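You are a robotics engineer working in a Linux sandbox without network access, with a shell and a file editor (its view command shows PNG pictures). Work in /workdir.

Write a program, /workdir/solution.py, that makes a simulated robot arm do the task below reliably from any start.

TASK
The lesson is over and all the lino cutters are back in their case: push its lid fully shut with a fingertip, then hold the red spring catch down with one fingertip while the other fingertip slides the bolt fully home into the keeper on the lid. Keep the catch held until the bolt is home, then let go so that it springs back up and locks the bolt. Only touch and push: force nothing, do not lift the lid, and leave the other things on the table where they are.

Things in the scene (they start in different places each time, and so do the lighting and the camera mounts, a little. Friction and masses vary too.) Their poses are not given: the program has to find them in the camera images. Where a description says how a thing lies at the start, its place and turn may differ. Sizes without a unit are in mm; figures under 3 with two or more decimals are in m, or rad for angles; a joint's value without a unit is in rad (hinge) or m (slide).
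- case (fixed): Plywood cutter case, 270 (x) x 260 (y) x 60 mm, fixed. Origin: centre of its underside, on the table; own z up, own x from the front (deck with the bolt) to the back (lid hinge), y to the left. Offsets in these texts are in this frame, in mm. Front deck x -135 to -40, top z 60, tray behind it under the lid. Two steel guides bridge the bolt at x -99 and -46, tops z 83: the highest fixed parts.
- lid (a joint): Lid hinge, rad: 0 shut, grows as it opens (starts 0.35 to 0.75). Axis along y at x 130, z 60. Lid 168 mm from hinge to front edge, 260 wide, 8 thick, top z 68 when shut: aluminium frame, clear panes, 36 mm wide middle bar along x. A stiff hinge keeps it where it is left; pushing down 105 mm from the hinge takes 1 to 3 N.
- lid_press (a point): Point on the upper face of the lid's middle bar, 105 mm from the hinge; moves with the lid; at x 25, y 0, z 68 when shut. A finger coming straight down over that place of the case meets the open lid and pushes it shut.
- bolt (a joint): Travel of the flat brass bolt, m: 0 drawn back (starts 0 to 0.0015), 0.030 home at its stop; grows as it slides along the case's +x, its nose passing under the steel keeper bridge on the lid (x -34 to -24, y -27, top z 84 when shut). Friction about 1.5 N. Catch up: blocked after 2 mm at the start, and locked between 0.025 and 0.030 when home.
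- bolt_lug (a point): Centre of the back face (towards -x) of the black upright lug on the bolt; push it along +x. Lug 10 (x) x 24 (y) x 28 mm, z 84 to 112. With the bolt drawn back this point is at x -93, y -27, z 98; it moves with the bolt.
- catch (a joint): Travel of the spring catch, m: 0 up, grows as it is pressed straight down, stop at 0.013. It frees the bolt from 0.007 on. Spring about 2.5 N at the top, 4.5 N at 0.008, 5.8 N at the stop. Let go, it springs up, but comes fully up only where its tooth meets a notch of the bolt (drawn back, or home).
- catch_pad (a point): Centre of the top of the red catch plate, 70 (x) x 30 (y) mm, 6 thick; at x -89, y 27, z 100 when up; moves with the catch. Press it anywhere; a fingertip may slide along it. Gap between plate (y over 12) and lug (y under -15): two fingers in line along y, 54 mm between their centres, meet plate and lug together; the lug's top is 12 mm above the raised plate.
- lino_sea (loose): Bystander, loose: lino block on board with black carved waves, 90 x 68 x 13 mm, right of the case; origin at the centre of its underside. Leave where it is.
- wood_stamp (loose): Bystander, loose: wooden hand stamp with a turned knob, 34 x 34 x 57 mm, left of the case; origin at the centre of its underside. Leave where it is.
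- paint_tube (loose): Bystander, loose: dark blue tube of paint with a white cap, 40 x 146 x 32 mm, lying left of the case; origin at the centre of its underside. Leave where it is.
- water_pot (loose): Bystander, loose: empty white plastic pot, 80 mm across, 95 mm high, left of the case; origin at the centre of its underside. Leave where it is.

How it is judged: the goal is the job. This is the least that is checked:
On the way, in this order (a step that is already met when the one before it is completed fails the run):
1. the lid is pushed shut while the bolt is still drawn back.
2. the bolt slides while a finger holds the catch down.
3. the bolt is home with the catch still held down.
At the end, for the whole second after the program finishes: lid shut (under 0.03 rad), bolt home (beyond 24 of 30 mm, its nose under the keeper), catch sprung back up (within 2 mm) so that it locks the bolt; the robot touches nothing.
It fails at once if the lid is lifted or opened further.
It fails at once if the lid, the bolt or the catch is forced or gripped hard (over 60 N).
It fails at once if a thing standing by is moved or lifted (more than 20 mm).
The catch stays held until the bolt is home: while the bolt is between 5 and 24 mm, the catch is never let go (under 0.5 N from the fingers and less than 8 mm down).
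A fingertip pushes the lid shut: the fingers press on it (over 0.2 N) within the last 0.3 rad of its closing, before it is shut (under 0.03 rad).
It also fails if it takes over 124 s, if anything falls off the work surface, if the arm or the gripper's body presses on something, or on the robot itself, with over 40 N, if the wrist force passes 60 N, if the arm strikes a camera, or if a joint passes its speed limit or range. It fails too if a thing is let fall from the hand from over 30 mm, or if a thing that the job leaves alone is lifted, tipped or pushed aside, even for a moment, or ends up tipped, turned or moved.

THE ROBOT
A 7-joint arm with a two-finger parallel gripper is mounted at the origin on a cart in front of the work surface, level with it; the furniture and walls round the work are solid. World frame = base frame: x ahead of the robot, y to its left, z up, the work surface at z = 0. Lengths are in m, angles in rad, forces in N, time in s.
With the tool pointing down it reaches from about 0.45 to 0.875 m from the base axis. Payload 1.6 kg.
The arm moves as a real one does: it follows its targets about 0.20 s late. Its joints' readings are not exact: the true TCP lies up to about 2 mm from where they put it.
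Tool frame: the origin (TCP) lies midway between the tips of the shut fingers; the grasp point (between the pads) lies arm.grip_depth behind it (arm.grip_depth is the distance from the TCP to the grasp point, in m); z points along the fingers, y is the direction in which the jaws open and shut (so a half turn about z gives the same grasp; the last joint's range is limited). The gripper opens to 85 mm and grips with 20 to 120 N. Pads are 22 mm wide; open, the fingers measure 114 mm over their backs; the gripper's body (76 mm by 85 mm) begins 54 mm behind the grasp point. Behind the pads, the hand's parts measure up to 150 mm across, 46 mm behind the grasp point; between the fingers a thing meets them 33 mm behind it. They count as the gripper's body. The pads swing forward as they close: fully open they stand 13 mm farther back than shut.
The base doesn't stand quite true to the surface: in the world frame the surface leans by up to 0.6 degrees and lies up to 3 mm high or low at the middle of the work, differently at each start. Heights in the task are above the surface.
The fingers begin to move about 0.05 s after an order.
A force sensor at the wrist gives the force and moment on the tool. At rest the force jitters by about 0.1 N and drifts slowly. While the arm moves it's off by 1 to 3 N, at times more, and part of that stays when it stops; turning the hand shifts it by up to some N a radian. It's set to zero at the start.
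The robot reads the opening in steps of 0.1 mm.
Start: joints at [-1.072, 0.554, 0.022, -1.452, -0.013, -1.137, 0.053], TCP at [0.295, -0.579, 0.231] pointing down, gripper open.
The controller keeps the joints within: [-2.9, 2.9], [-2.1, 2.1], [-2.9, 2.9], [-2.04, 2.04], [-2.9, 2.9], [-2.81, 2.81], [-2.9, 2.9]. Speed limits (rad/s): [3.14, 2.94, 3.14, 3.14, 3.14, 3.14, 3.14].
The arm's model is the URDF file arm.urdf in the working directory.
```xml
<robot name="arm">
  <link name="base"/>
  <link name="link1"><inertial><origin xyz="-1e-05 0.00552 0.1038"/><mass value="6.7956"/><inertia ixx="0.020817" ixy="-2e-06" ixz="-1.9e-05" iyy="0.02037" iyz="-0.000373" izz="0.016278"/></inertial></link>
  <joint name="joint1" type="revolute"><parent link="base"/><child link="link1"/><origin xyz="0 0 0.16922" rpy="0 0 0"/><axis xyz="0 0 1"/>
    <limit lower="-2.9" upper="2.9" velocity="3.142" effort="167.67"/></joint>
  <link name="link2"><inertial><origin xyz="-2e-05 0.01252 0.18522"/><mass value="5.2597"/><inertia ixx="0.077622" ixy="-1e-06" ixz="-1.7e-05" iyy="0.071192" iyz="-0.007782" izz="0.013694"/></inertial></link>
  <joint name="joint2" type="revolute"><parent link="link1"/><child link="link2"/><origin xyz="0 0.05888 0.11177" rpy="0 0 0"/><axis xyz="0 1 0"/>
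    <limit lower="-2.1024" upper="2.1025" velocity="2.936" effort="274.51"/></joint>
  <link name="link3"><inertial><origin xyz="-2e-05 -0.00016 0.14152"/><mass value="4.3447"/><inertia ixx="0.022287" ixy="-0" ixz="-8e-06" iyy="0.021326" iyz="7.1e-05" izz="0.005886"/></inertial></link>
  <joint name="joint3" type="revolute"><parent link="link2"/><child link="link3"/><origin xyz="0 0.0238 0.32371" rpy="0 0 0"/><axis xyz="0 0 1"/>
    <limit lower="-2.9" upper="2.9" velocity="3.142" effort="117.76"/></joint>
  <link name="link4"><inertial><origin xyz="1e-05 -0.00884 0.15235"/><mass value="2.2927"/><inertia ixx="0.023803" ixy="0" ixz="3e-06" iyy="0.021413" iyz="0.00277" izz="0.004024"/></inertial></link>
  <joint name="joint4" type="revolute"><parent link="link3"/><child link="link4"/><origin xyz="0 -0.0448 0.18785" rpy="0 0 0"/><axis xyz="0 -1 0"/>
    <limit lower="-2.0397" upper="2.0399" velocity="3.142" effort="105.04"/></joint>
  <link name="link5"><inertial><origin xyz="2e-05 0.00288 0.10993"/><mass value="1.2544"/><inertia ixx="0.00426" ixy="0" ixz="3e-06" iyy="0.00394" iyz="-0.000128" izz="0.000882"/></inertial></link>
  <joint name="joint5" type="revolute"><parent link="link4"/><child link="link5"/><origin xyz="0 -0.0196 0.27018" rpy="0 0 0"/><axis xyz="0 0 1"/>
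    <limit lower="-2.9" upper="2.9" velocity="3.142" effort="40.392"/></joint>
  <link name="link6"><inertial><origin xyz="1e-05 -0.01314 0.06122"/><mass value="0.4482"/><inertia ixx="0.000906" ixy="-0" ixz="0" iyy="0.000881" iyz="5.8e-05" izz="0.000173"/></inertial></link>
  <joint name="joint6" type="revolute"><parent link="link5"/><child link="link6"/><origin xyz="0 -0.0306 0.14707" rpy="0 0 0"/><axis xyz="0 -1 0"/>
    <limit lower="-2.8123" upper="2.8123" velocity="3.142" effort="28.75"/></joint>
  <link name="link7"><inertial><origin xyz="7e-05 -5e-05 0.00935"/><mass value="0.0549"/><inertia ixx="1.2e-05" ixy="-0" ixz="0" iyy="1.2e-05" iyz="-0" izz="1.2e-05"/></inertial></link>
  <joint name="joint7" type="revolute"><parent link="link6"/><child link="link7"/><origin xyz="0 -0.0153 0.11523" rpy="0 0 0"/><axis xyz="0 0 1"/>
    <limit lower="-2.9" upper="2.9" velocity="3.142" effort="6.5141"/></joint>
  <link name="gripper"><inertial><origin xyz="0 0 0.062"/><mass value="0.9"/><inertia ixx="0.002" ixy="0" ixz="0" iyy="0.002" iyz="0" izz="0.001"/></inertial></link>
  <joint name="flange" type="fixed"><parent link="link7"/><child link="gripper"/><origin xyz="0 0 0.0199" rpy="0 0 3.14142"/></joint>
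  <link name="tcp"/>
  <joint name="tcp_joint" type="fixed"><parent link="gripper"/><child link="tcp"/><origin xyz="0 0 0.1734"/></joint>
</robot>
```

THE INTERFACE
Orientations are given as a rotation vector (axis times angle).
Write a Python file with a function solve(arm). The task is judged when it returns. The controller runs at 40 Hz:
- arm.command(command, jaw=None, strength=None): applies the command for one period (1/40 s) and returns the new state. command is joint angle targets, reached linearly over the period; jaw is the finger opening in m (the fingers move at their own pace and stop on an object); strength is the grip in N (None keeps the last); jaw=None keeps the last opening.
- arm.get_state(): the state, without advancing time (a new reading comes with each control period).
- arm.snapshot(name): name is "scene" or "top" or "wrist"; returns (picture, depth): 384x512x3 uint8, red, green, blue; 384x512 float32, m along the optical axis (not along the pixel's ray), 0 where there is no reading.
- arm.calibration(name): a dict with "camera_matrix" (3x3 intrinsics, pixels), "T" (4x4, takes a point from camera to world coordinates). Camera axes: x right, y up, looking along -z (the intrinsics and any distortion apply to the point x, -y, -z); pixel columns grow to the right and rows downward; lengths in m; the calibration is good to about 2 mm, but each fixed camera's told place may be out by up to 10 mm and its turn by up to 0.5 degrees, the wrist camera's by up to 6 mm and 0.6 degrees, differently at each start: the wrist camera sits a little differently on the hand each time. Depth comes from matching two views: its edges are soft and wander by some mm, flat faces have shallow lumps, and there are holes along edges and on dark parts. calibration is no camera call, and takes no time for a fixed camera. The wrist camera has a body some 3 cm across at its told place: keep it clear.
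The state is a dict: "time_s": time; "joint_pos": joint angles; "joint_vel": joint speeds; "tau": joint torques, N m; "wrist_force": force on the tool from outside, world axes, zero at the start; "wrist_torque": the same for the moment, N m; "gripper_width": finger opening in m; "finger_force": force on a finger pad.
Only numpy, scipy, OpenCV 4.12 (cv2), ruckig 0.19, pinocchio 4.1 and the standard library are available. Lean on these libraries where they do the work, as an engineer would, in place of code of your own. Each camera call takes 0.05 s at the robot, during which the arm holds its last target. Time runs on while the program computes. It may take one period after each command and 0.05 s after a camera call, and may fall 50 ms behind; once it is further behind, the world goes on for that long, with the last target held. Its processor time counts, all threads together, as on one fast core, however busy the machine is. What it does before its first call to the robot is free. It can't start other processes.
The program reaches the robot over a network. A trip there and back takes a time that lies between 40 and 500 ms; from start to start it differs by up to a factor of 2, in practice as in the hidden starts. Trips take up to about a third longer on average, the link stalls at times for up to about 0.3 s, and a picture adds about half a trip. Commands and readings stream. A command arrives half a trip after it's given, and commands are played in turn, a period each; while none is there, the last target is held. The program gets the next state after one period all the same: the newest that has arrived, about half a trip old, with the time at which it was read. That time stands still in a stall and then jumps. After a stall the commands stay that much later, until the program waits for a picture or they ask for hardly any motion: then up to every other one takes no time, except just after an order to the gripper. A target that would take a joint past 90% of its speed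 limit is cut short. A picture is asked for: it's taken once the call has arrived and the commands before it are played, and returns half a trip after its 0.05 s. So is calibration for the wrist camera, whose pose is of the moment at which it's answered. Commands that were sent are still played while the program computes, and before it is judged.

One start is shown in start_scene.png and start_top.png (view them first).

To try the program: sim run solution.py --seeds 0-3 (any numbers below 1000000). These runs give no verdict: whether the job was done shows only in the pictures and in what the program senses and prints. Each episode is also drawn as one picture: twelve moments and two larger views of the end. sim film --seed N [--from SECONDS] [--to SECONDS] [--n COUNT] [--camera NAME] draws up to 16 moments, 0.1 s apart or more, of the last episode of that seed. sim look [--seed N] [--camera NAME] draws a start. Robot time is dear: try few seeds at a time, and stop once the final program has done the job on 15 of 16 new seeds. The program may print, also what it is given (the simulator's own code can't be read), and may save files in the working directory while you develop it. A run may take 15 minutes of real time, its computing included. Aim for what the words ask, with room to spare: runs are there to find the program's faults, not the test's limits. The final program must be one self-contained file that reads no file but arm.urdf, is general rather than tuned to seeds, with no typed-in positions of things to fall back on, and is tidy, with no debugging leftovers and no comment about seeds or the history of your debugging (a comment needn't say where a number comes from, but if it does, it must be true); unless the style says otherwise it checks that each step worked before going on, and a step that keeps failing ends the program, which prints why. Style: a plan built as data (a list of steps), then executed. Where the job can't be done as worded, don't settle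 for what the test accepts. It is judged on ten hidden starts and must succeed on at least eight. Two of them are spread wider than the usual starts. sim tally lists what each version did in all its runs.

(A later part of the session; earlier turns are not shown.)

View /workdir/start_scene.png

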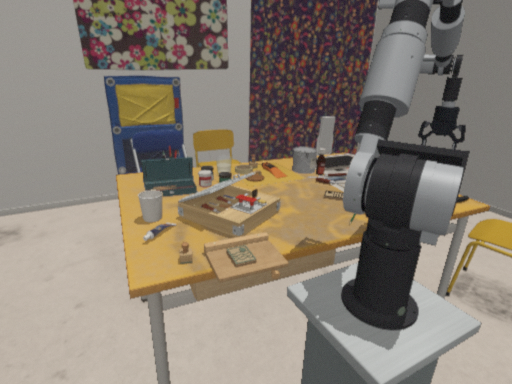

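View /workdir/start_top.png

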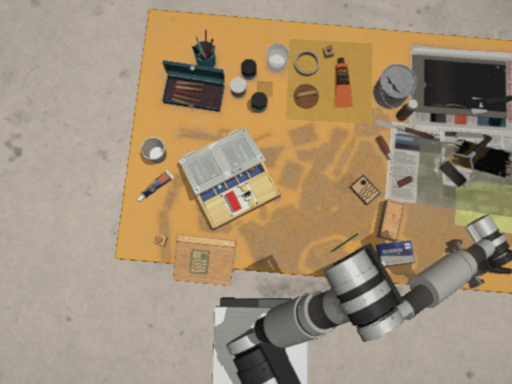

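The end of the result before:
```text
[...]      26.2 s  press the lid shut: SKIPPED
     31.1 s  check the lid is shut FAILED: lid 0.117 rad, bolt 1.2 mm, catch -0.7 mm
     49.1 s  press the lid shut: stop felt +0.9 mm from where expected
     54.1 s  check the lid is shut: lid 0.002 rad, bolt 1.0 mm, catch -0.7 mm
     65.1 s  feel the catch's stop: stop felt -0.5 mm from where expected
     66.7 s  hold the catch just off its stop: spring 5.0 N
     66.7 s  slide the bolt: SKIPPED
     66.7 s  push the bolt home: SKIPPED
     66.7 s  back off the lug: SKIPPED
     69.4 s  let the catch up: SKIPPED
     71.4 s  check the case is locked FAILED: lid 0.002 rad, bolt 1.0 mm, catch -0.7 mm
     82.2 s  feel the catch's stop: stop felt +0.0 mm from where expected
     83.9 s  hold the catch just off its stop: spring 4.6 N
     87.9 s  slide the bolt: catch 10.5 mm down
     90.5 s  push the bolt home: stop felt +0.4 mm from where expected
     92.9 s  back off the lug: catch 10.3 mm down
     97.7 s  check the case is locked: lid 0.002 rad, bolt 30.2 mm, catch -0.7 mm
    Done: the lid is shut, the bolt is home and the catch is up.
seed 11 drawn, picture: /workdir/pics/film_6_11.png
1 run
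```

```bash
cd /workdir; sim run solution.py --seeds 100-107 | grep -v "choose the elbow's swing: joint 3 at -1.0"
```

```text
seed 100: ran (68.19 s, 0.53 s of it while the program computed)
  peaks (forces smoothed over 0.04 s; joint_speed as a share of its limit): {'wrist_N': 20.96, 'joint_speed': 0.35}
  printed:
      1.8 s  find the case: top camera, outline match 0.99
     14.8 s  fix the case's place: at [ 0.584 -0.048  0.003], turned -18.7 deg, camera off by 3.3 mm
     35.4 s  press the lid shut: stop felt -3.7 mm from where expected
     40.5 s  check the lid is shut: lid 0.002 rad, bolt -0.1 mm, catch -0.5 mm
     50.3 s  feel the catch's stop: stop felt +1.1 mm from where expected
     52.2 s  hold the catch just off its stop: spring 5.0 N
     56.6 s  slide the bolt: catch 10.7 mm down
     59.1 s  push the bolt home: stop felt +0.0 mm from where expected
     60.9 s  back off the lug: catch 10.5 mm down
     65.5 s  check the case is locked: lid 0.002 rad, bolt 29.8 mm, catch -0.6 mm
    Done: the lid is shut, the bolt is home and the catch is up.
seed 101: ran (64.56 s, 0.69 s of it while the program computed)
  peaks (forces smoothed over 0.04 s; joint_speed as a share of its limit): {'wrist_N': 23.02, 'joint_speed': 0.35}
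  printed:
      1.8 s  find the case: top camera, outline match 1.00
     14.4 s  fix the case's place: at [ 0.585 -0.018  0.002], turned 3.4 deg, camera off by 2.7 mm
     32.3 s  press the lid shut: stop felt -2.4 mm from where expected
     37.1 s  check the lid is shut: lid 0.002 rad, bolt -0.7 mm, catch -0.8 mm
     47.8 s  feel the catch's stop: stop felt -1.2 mm from where expected
     49.3 s  hold the catch just off its stop: spring 4.8 N
     53.8 s  slide the bolt: catch 10.5 mm down
     56.0 s  push the bolt home: stop felt -0.1 mm from where expected
     57.7 s  back off the lug: catch 10.6 mm down
     62.2 s  check the case is locked: lid 0.002 rad, bolt 28.3 mm, catch -0.7 mm
    Done: the lid is shut, the bolt is home and the catch is up.
seed 102: ran (62.03 s, 0.62 s of it while the program computed)
  peaks (forces smoothed over 0.04 s; joint_speed as a share of its limit): {'wrist_N': 20.33, 'joint_speed': 0.33}
  printed:
      1.8 s  find the case: top camera, outline match 0.99
     14.3 s  fix the case's place: at [ 0.58  -0.052 -0.006], turned -33.6 deg, camera off by 1.9 mm
     29.8 s  press the lid shut: stop felt +3.7 mm from where expected
     34.6 s  check the lid is shut: lid 0.002 rad, bolt 1.2 mm, catch -0.8 mm
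     44.2 s  feel the catch's stop: stop felt +0.9 mm from where expected
     46.2 s  hold the catch just off its stop: spring 4.9 N
     50.2 s  slide the bolt: catch 10.8 mm down
     52.6 s  push the bolt home: stop felt -0.3 mm from where expected
     55.1 s  back off the lug: catch 10.4 mm down
     59.6 s  check the case is locked: lid 0.001 rad, bolt 30.2 mm, catch -0.8 mm
    Done: the lid is shut, the bolt is home and the catch is up.
seed 103: ran (75.82 s, 0.73 s of it while the program computed)
  peaks (forces smoothed over 0.04 s; joint_speed as a share of its limit): {'wrist_N': 23.2, 'joint_speed': 0.36}
  printed:
      1.9 s  find the case: top camera, outline match 0.92
     16.3 s  fix the case's place: at [ 0.551 -0.122 -0.001], turned -15.7 deg, camera off by 4.5 mm
     38.2 s  press the lid shut: stop felt -1.4 mm from where expected
     43.8 s  check the lid is shut: lid 0.001 rad, bolt 0.8 mm, catch -0.7 mm
     56.4 s  feel the catch's stop: stop felt -0.3 mm from where expected
     58.1 s  hold the catch just off its stop: spring 4.7 N
     62.5 s  slide the bolt: catch 10.6 mm down
     65.3 s  push the bolt home: stop felt -0.2 mm from where expected
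     67.3 s  back off the lug: catch 10.5 mm down
     72.6 s  check the case is locked: lid 0.001 rad, bolt 30.4 mm, catch -0.6 mm
    Done: the lid is shut, the bolt is home and the catch is up.
seed 104: ran (64.13 s, 0.42 s of it while the program computed)
  peaks (forces smoothed over 0.04 s; joint_speed as a share of its limit): {'wrist_N': 20.57, 'joint_speed': 0.34}
  printed:
      1.8 s  find the case: top camera, outline match 0.99
     14.3 s  fix the case's place: at [ 0.61  -0.013  0.002], turned -21.8 deg, camera off by 2.2 mm
     32.8 s  press the lid shut: stop felt -3.0 mm from where expected
     37.7 s  check the lid is shut: lid 0.002 rad, bolt 1.3 mm, catch -0.9 mm
     46.6 s  feel the catch's stop: stop felt +1.4 mm from where expected
     48.5 s  hold the catch just off its stop: spring 5.0 N
     52.8 s  slide the bolt: catch 10.7 mm down
     55.6 s  push the bolt home: stop felt +0.8 mm from where expected
     57.4 s  back off the lug: catch 10.5 mm down
     61.9 s  check the case is locked: lid 0.002 rad, bolt 29.9 mm, catch -1.0 mm
    Done: the lid is shut, the bolt is home and the catch is up.
seed 105: ran (75.11 s, 0.37 s of it while the program computed)
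  peaks (forces smoothed over 0.04 s; joint_speed as a share of its limit): {'wrist_N': 21.97, 'joint_speed': 0.35}
  printed:
      1.8 s  find the case: top camera, outline match 0.98
     16.9 s  fix the case's place: at [0.568 0.162 0.006], turned -2.4 deg, camera off by 5.5 mm
     39.6 s  press the lid shut: stop felt -3.2 mm from where expected
     45.2 s  check the lid is shut: lid 0.003 rad, bolt -0.0 mm, catch -0.7 mm
     56.0 s  feel the catch's stop: stop felt +1.2 mm from where expected
     58.0 s  hold the catch just off its stop: spring 4.8 N
     62.5 s  slide the bolt: catch 11.3 mm down
     65.1 s  push the bolt home: stop felt -0.9 mm from where expected
     67.1 s  back off the lug: catch 10.4 mm down
     72.1 s  check the case is locked: lid 0.001 rad, bolt 30.3 mm, catch -0.6 mm
    Done: the lid is shut, the bolt is home and the catch is up.
seed 106: ran (75.07 s, 0.82 s of it while the program computed)
  peaks (forces smoothed over 0.04 s; joint_speed as a share of its limit): {'wrist_N': 21.13, 'joint_speed': 0.37}
  printed:
      1.9 s  find the case: top camera, outline match 0.96
     16.6 s  fix the case's place: at [0.559 0.015 0.005], turned -2.7 deg, camera off by 1.4 mm
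     39.2 s  press the lid shut: stop felt -4.3 mm from where expected
     44.7 s  check the lid is shut: lid 0.003 rad, bolt -0.5 mm, catch -0.6 mm
     56.5 s  feel the catch's stop: stop felt -0.4 mm from where expected
     58.2 s  hold the catch just off its stop: spring 4.7 N
     62.7 s  slide the bolt: catch 10.5 mm down
     65.3 s  push the bolt home: stop felt +0.3 mm from where expected
     67.5 s  back off the lug: catch 10.5 mm down
     72.3 s  check the case is locked: lid 0.003 rad, bolt 28.9 mm, catch -0.5 mm
    Done: the lid is shut, the bolt is home and the catch is up.
seed 107: ran (69.91 s, 0.28 s of it while the program computed)
  peaks (forces smoothed over 0.04 s; joint_speed as a share of its limit): {'wrist_N': 21.84, 'joint_speed': 0.37}
  printed:
      1.8 s  find the case: top camera, outline match 0.99
     15.7 s  fix the case's place: at [ 0.547  0.034 -0.001], turned -6.7 deg, camera off by 1.1 mm
     34.8 s  press the lid shut: stop felt +1.0 mm from where expected
     40.0 s  check the lid is shut: lid 0.002 rad, bolt -0.7 mm, catch -1.0 mm
     50.9 s  feel the catch's stop: stop felt +0.7 mm from where expected
     52.9 s  hold the catch just off its stop: spring 4.4 N
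     57.4 s  slide the bolt: catch 10.7 mm down
     60.1 s  push the bolt home: stop felt -0.1 mm from where expected
     62.4 s  back off the lug: catch 10.4 mm down
     67.2 s  check the case is locked: lid 0.003 rad, bolt 29.4 mm, catch -0.9 mm
    Done: the lid is shut, the bolt is home and the catch is up.
seed 100 drawn, picture: /workdir/pics/film_14_100.png
seed 101 drawn, picture: /workdir/pics/film_14_101.png
seed 102 drawn, picture: /workdir/pics/film_14_102.png
seed 103 drawn, picture: /workdir/pics/film_14_103.png
seed 104 drawn, picture: /workdir/pics/film_14_104.png
seed 105 drawn, picture: /workdir/pics/film_14_105.png
seed 106 drawn, picture: /workdir/pics/film_14_106.png
seed 107 drawn, picture: /workdir/pics/film_14_107.png
8 run
```

View /workdir/pics/film_14_101.png

```bash
cd /workdir; sim run solution.py --seeds 108-115 | grep -v "joint 3 at -1.0"; sim tally
```

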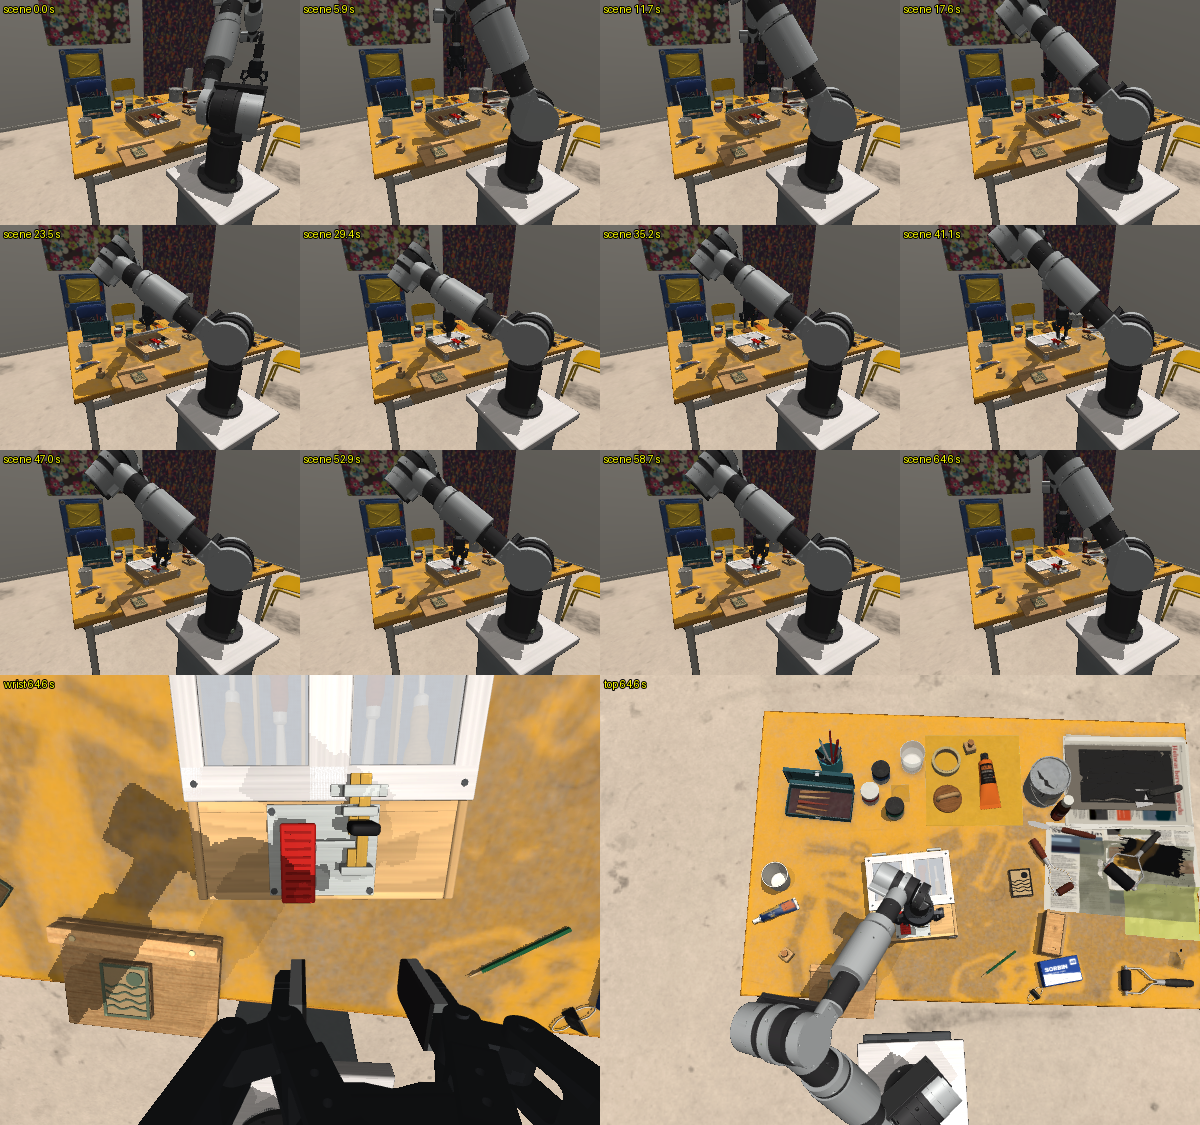

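```text
seed 108: ran (65.54 s, 0.33 s of it while the program computed)
  peaks (forces smoothed over 0.04 s; joint_speed as a share of its limit): {'wrist_N': 21.22, 'joint_speed': 0.34}
  printed:
      1.8 s  find the case: top camera, outline match 1.00
     15.1 s  fix the case's place: at [0.575 0.015 0.001], turned -24.6 deg, camera off by 4.0 mm
     32.3 s  press the lid shut: stop felt +2.1 mm from where expected
     37.3 s  check the lid is shut: lid 0.002 rad, bolt -0.5 mm, catch -0.7 mm
     47.8 s  feel the catch's stop: stop felt -0.4 mm from where expected
     49.8 s  hold the catch just off its stop: spring 5.0 N
     54.0 s  slide the bolt: catch 10.6 mm down
     56.6 s  push the bolt home: stop felt -0.0 mm from where expected
     58.4 s  back off the lug: catch 10.5 mm down
     63.1 s  check the case is locked: lid 0.003 rad, bolt 29.3 mm, catch -0.8 mm
    Done: the lid is shut, the bolt is home and the catch is up.
seed 109: ran (73.18 s, 0.19 s of it while the program computed)
  peaks (forces smoothed over 0.04 s; joint_speed as a share of its limit): {'wrist_N': 20.41, 'joint_speed': 0.33}
  printed:
      1.9 s  find the case: top camera, outline match 1.00
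     16.4 s  fix the case's place: at [ 0.6   -0.02   0.005], turned -36.2 deg, camera off by 7.6 mm
     37.0 s  press the lid shut: stop felt -0.6 mm from where expected
     42.4 s  check the lid is shut: lid 0.002 rad, bolt -0.1 mm, catch -0.8 mm
     55.2 s  feel the catch's stop: stop felt -1.0 mm from where expected
     56.9 s  hold the catch just off its stop: spring 4.8 N
     60.9 s  slide the bolt: catch 10.5 mm down
     63.4 s  push the bolt home: stop felt -0.3 mm from where expected
     65.4 s  back off the lug: catch 10.5 mm down
     70.4 s  check the case is locked: lid 0.003 rad, bolt 29.2 mm, catch -0.9 mm
    Done: the lid is shut, the bolt is home and the catch is up.
seed 110: ran (70.03 s, 0.24 s of it while the program computed)
  peaks (forces smoothed over 0.04 s; joint_speed as a share of its limit): {'wrist_N': 20.82, 'joint_speed': 0.39}
  printed:
      2.0 s  find the case: top camera, outline match 0.98
     15.3 s  fix the case's place: at [ 0.548 -0.086  0.003], turned 4.3 deg, camera off by 2.8 mm
     35.3 s  press the lid shut: stop felt -2.5 mm from where expected
     40.5 s  check the lid is shut: lid 0.002 rad, bolt 0.6 mm, catch -0.9 mm
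     52.2 s  feel the catch's stop: stop felt -1.0 mm from where expected
     53.9 s  hold the catch just off its stop: spring 4.5 N
     58.4 s  slide the bolt: catch 10.5 mm down
     60.8 s  push the bolt home: stop felt -0.1 mm from where expected
     62.7 s  back off the lug: catch 10.4 mm down
     67.4 s  check the case is locked: lid 0.002 rad, bolt 30.3 mm, catch -0.8 mm
    Done: the lid is shut, the bolt is home and the catch is up.
seed 111: ran (69.99 s, 0.28 s of it while the program computed)
  peaks (forces smoothed over 0.04 s; joint_speed as a share of its limit): {'wrist_N': 19.68, 'joint_speed': 0.39}
  printed:
      1.8 s  find the case: top camera, outline match 0.99
     14.1 s  fix the case's place: at [ 0.533 -0.056  0.007], turned 18.5 deg, camera off by 1.6 mm
     38.1 s  press the lid shut: stop felt -4.0 mm from where expected
     43.0 s  check the lid is shut: lid 0.001 rad, bolt 0.3 mm, catch -0.4 mm
     52.7 s  feel the catch's stop: stop felt +0.5 mm from where expected
     54.1 s  hold the catch just off its stop: spring 4.7 N
     58.5 s  slide the bolt: catch 10.5 mm down
     60.9 s  push the bolt home: stop felt -0.1 mm from where expected
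     62.9 s  back off the lug: catch 10.6 mm down
     67.6 s  check the case is locked: lid 0.002 rad, bolt 28.9 mm, catch -0.5 mm
    Done: the lid is shut, the bolt is home and the catch is up.
seed 112: ran (79.08 s, 0.1 s of it while the program computed)
  peaks (forces smoothed over 0.04 s; joint_speed as a share of its limit): {'wrist_N': 21.25, 'joint_speed': 0.36}
  printed:
      1.8 s  find the case: top camera, outline match 0.99
     17.2 s  fix the case's place: at [ 0.554  0.11  -0.001], turned -6.8 deg, camera off by 4.0 mm
     41.9 s  press the lid shut: stop felt -1.5 mm from where expected
     47.4 s  check the lid is shut: lid 0.003 rad, bolt -0.5 mm, catch -0.9 mm
     60.4 s  feel the catch's stop: stop felt -0.7 mm from where expected
     62.0 s  hold the catch just off its stop: spring 5.3 N
     66.5 s  slide the bolt: catch 10.7 mm down
     69.0 s  push the bolt home: stop felt -0.8 mm from where expected
     71.1 s  back off the lug: catch 10.4 mm down
     76.1 s  check the case is locked: lid 0.002 rad, bolt 30.1 mm, catch -0.7 mm
    Done: the lid is shut, the bolt is home and the catch is up.
seed 113: ran (76.69 s, 0.08 s of it while the program computed)
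  peaks (forces smoothed over 0.04 s; joint_speed as a share of its limit): {'wrist_N': 21.71, 'joint_speed': 0.37}
  printed:
      1.9 s  find the case: top camera, outline match 1.00
     16.4 s  fix the case's place: at [ 0.555 -0.022  0.005], turned 7.6 deg, camera off by 6.1 mm
     38.8 s  press the lid shut: stop felt -2.4 mm from where expected
     44.6 s  check the lid is shut: lid 0.001 rad, bolt 1.2 mm, catch -0.6 mm
     56.5 s  feel the catch's stop: stop felt +0.7 mm from where expected
     58.4 s  hold the catch just off its stop: spring 4.8 N
     62.8 s  slide the bolt: catch 11.2 mm down
     65.9 s  push the bolt home: stop felt -0.2 mm from where expected
     68.7 s  back off the lug: catch 10.5 mm down
     73.7 s  check the case is locked: lid 0.003 rad, bolt 30.1 mm, catch -0.6 mm
    Done: the lid is shut, the bolt is home and the catch is up.
seed 114: ran (62.67 s, 0.28 s of it while the program computed)
  peaks (forces smoothed over 0.04 s; joint_speed as a share of its limit): {'wrist_N': 21.07, 'joint_speed': 0.37}
  printed:
      1.7 s  find the case: top camera, outline match 0.99
     13.8 s  fix the case's place: at [ 0.549 -0.054 -0.003], turned -15.1 deg, camera off by 1.4 mm
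     30.1 s  press the lid shut: stop felt +2.2 mm from where expected
     34.9 s  check the lid is shut: lid 0.003 rad, bolt 0.1 mm, catch -0.6 mm
     45.3 s  feel the catch's stop: stop felt -0.8 mm from where expected
     46.9 s  hold the catch just off its stop: spring 4.9 N
     51.3 s  slide the bolt: catch 10.6 mm down
     53.6 s  push the bolt home: stop felt -0.2 mm from where expected
     55.7 s  back off the lug: catch 10.4 mm down
     60.3 s  check the case is locked: lid 0.002 rad, bolt 28.9 mm, catch -0.6 mm
    Done: the lid is shut, the bolt is home and the catch is up.
seed 115: ran (68.65 s, 0.14 s of it while the program computed)
  peaks (forces smoothed over 0.04 s; joint_speed as a share of its limit): {'wrist_N': 23.81, 'joint_speed': 0.36}
  printed:
      1.9 s  find the case: top camera, outline match 1.00
     15.8 s  fix the case's place: at [ 0.564 -0.067 -0.004], turned -10.0 deg, camera off by 3.4 mm
     33.6 s  press the lid shut: stop felt +3.6 mm from where expected
     38.9 s  check the lid is shut: lid 0.001 rad, bolt 0.4 mm, catch -0.7 mm
     50.1 s  feel the catch's stop: stop felt +0.8 mm from where expected
     51.8 s  hold the catch just off its stop: spring 4.7 N
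     56.2 s  slide the bolt: catch 10.6 mm down
     58.7 s  push the bolt home: stop felt -0.0 mm from where expected
     61.0 s  back off the lug: catch 10.4 mm down
     65.9 s  check the case is locked: lid 0.002 rad, bolt 30.1 mm, catch -0.7 mm
    Done: the lid is shut, the bolt is home and the catch is up.
seed 108 drawn, picture: /workdir/pics/film_22_108.png
seed 109 drawn, picture: /workdir/pics/film_22_109.png
seed 110 drawn, picture: /workdir/pics/film_22_110.png
seed 111 drawn, picture: /workdir/pics/film_22_111.png
seed 112 drawn, picture: /workdir/pics/film_22_112.png
seed 113 drawn, picture: /workdir/pics/film_22_113.png
seed 114 drawn, picture: /workdir/pics/film_22_114.png
seed 115 drawn, picture: /workdir/pics/film_22_115.png
8 run
version 1, dev/grab.py: 1 runs, on seeds 0; peak wrist force 0 N, highest fall 0 mm, largest shift of a thing to be left alone 0 mm
version 2, dev/explore.py: 1 runs, on seeds 14; peak wrist force 18 N, highest fall 0 mm, largest shift of a thing to be left alone 0 mm
version 3, dev/logged.py: 3 runs, on seeds 0-2; peak wrist force 22 N, highest fall 0 mm, largest shift of a thing to be left alone 0 mm
version 4, dev/fault.py: 1 runs, on seeds 11; peak wrist force 22 N, highest fall 0 mm, largest shift of a thing to be left alone 0 mm
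version 5, solution.py as it stands: 16 runs, on seeds 100-115; peak wrist force 24 N, highest fall 0 mm, largest shift of a thing to be left alone 0 mm
```

```bash
cd /workdir; python -c "
import cv2,glob,numpy as np
f=sorted(glob.glob('pics/film_*_1[01][0-9].png'),key=lambda s:s[-7:]);ims=[cv2.resize(cv2.imread(x)[740:940,160:480],None,fx=1.2,fy=1.2) for x in f];print(len(ims))
cv2.imwrite('pics/a.png',np.vstack([np.hstack(ims[i:i+4]) for i in range(0,16,4)]))"; rm -rf __pycache__; grep -n "open(\|seed\|pickle" solution.py
```

View /workdir/pics/a.png

```text
16
```

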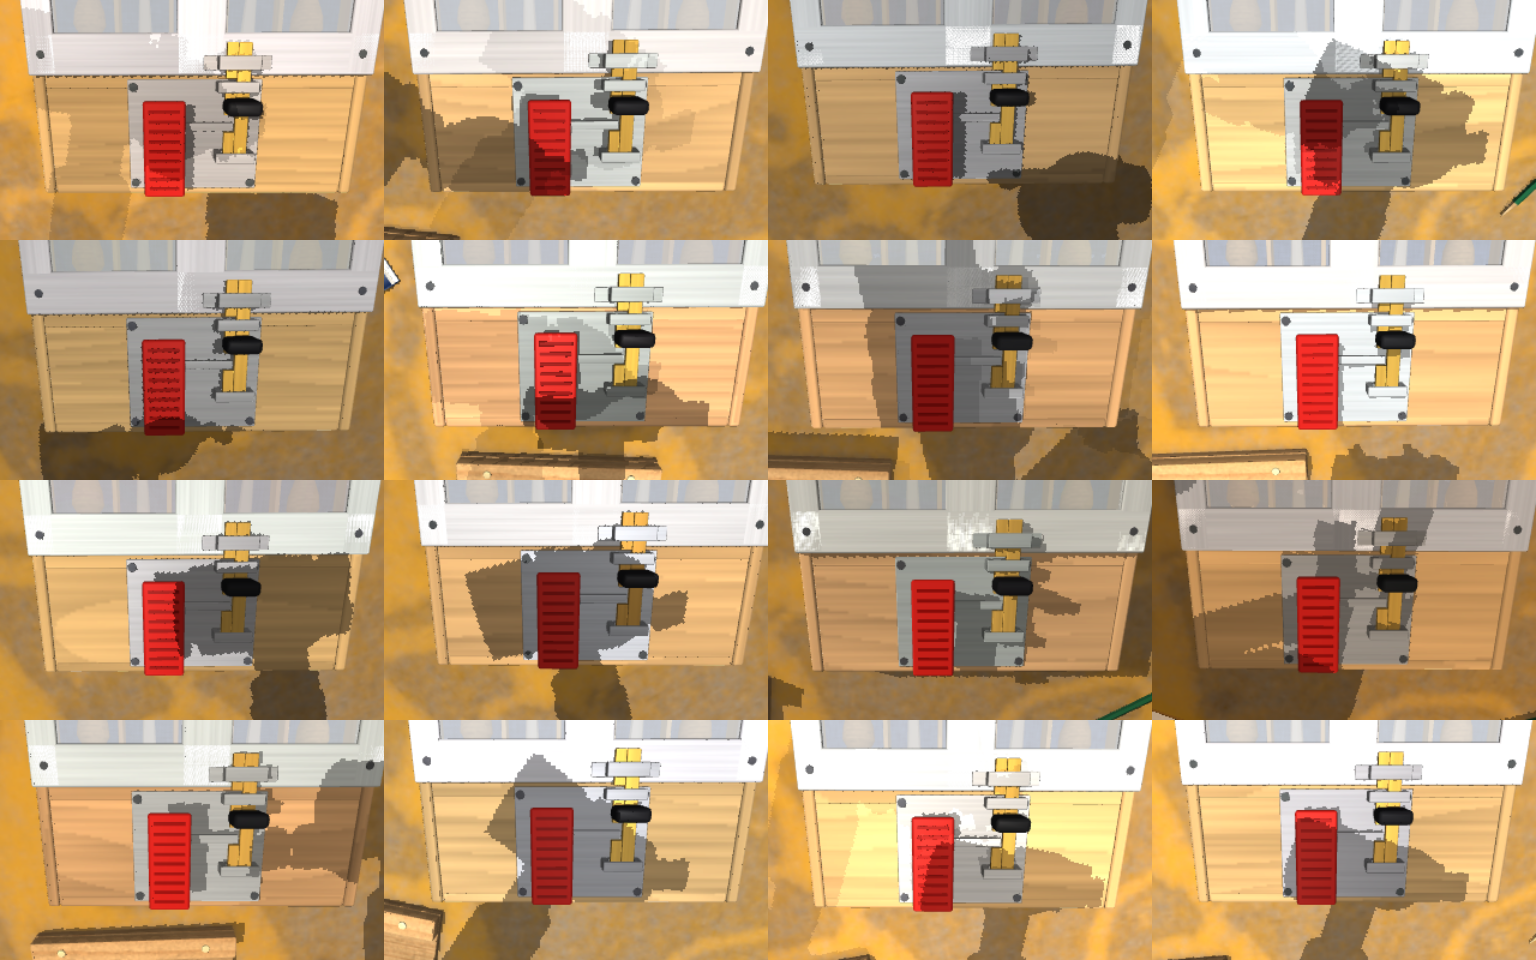

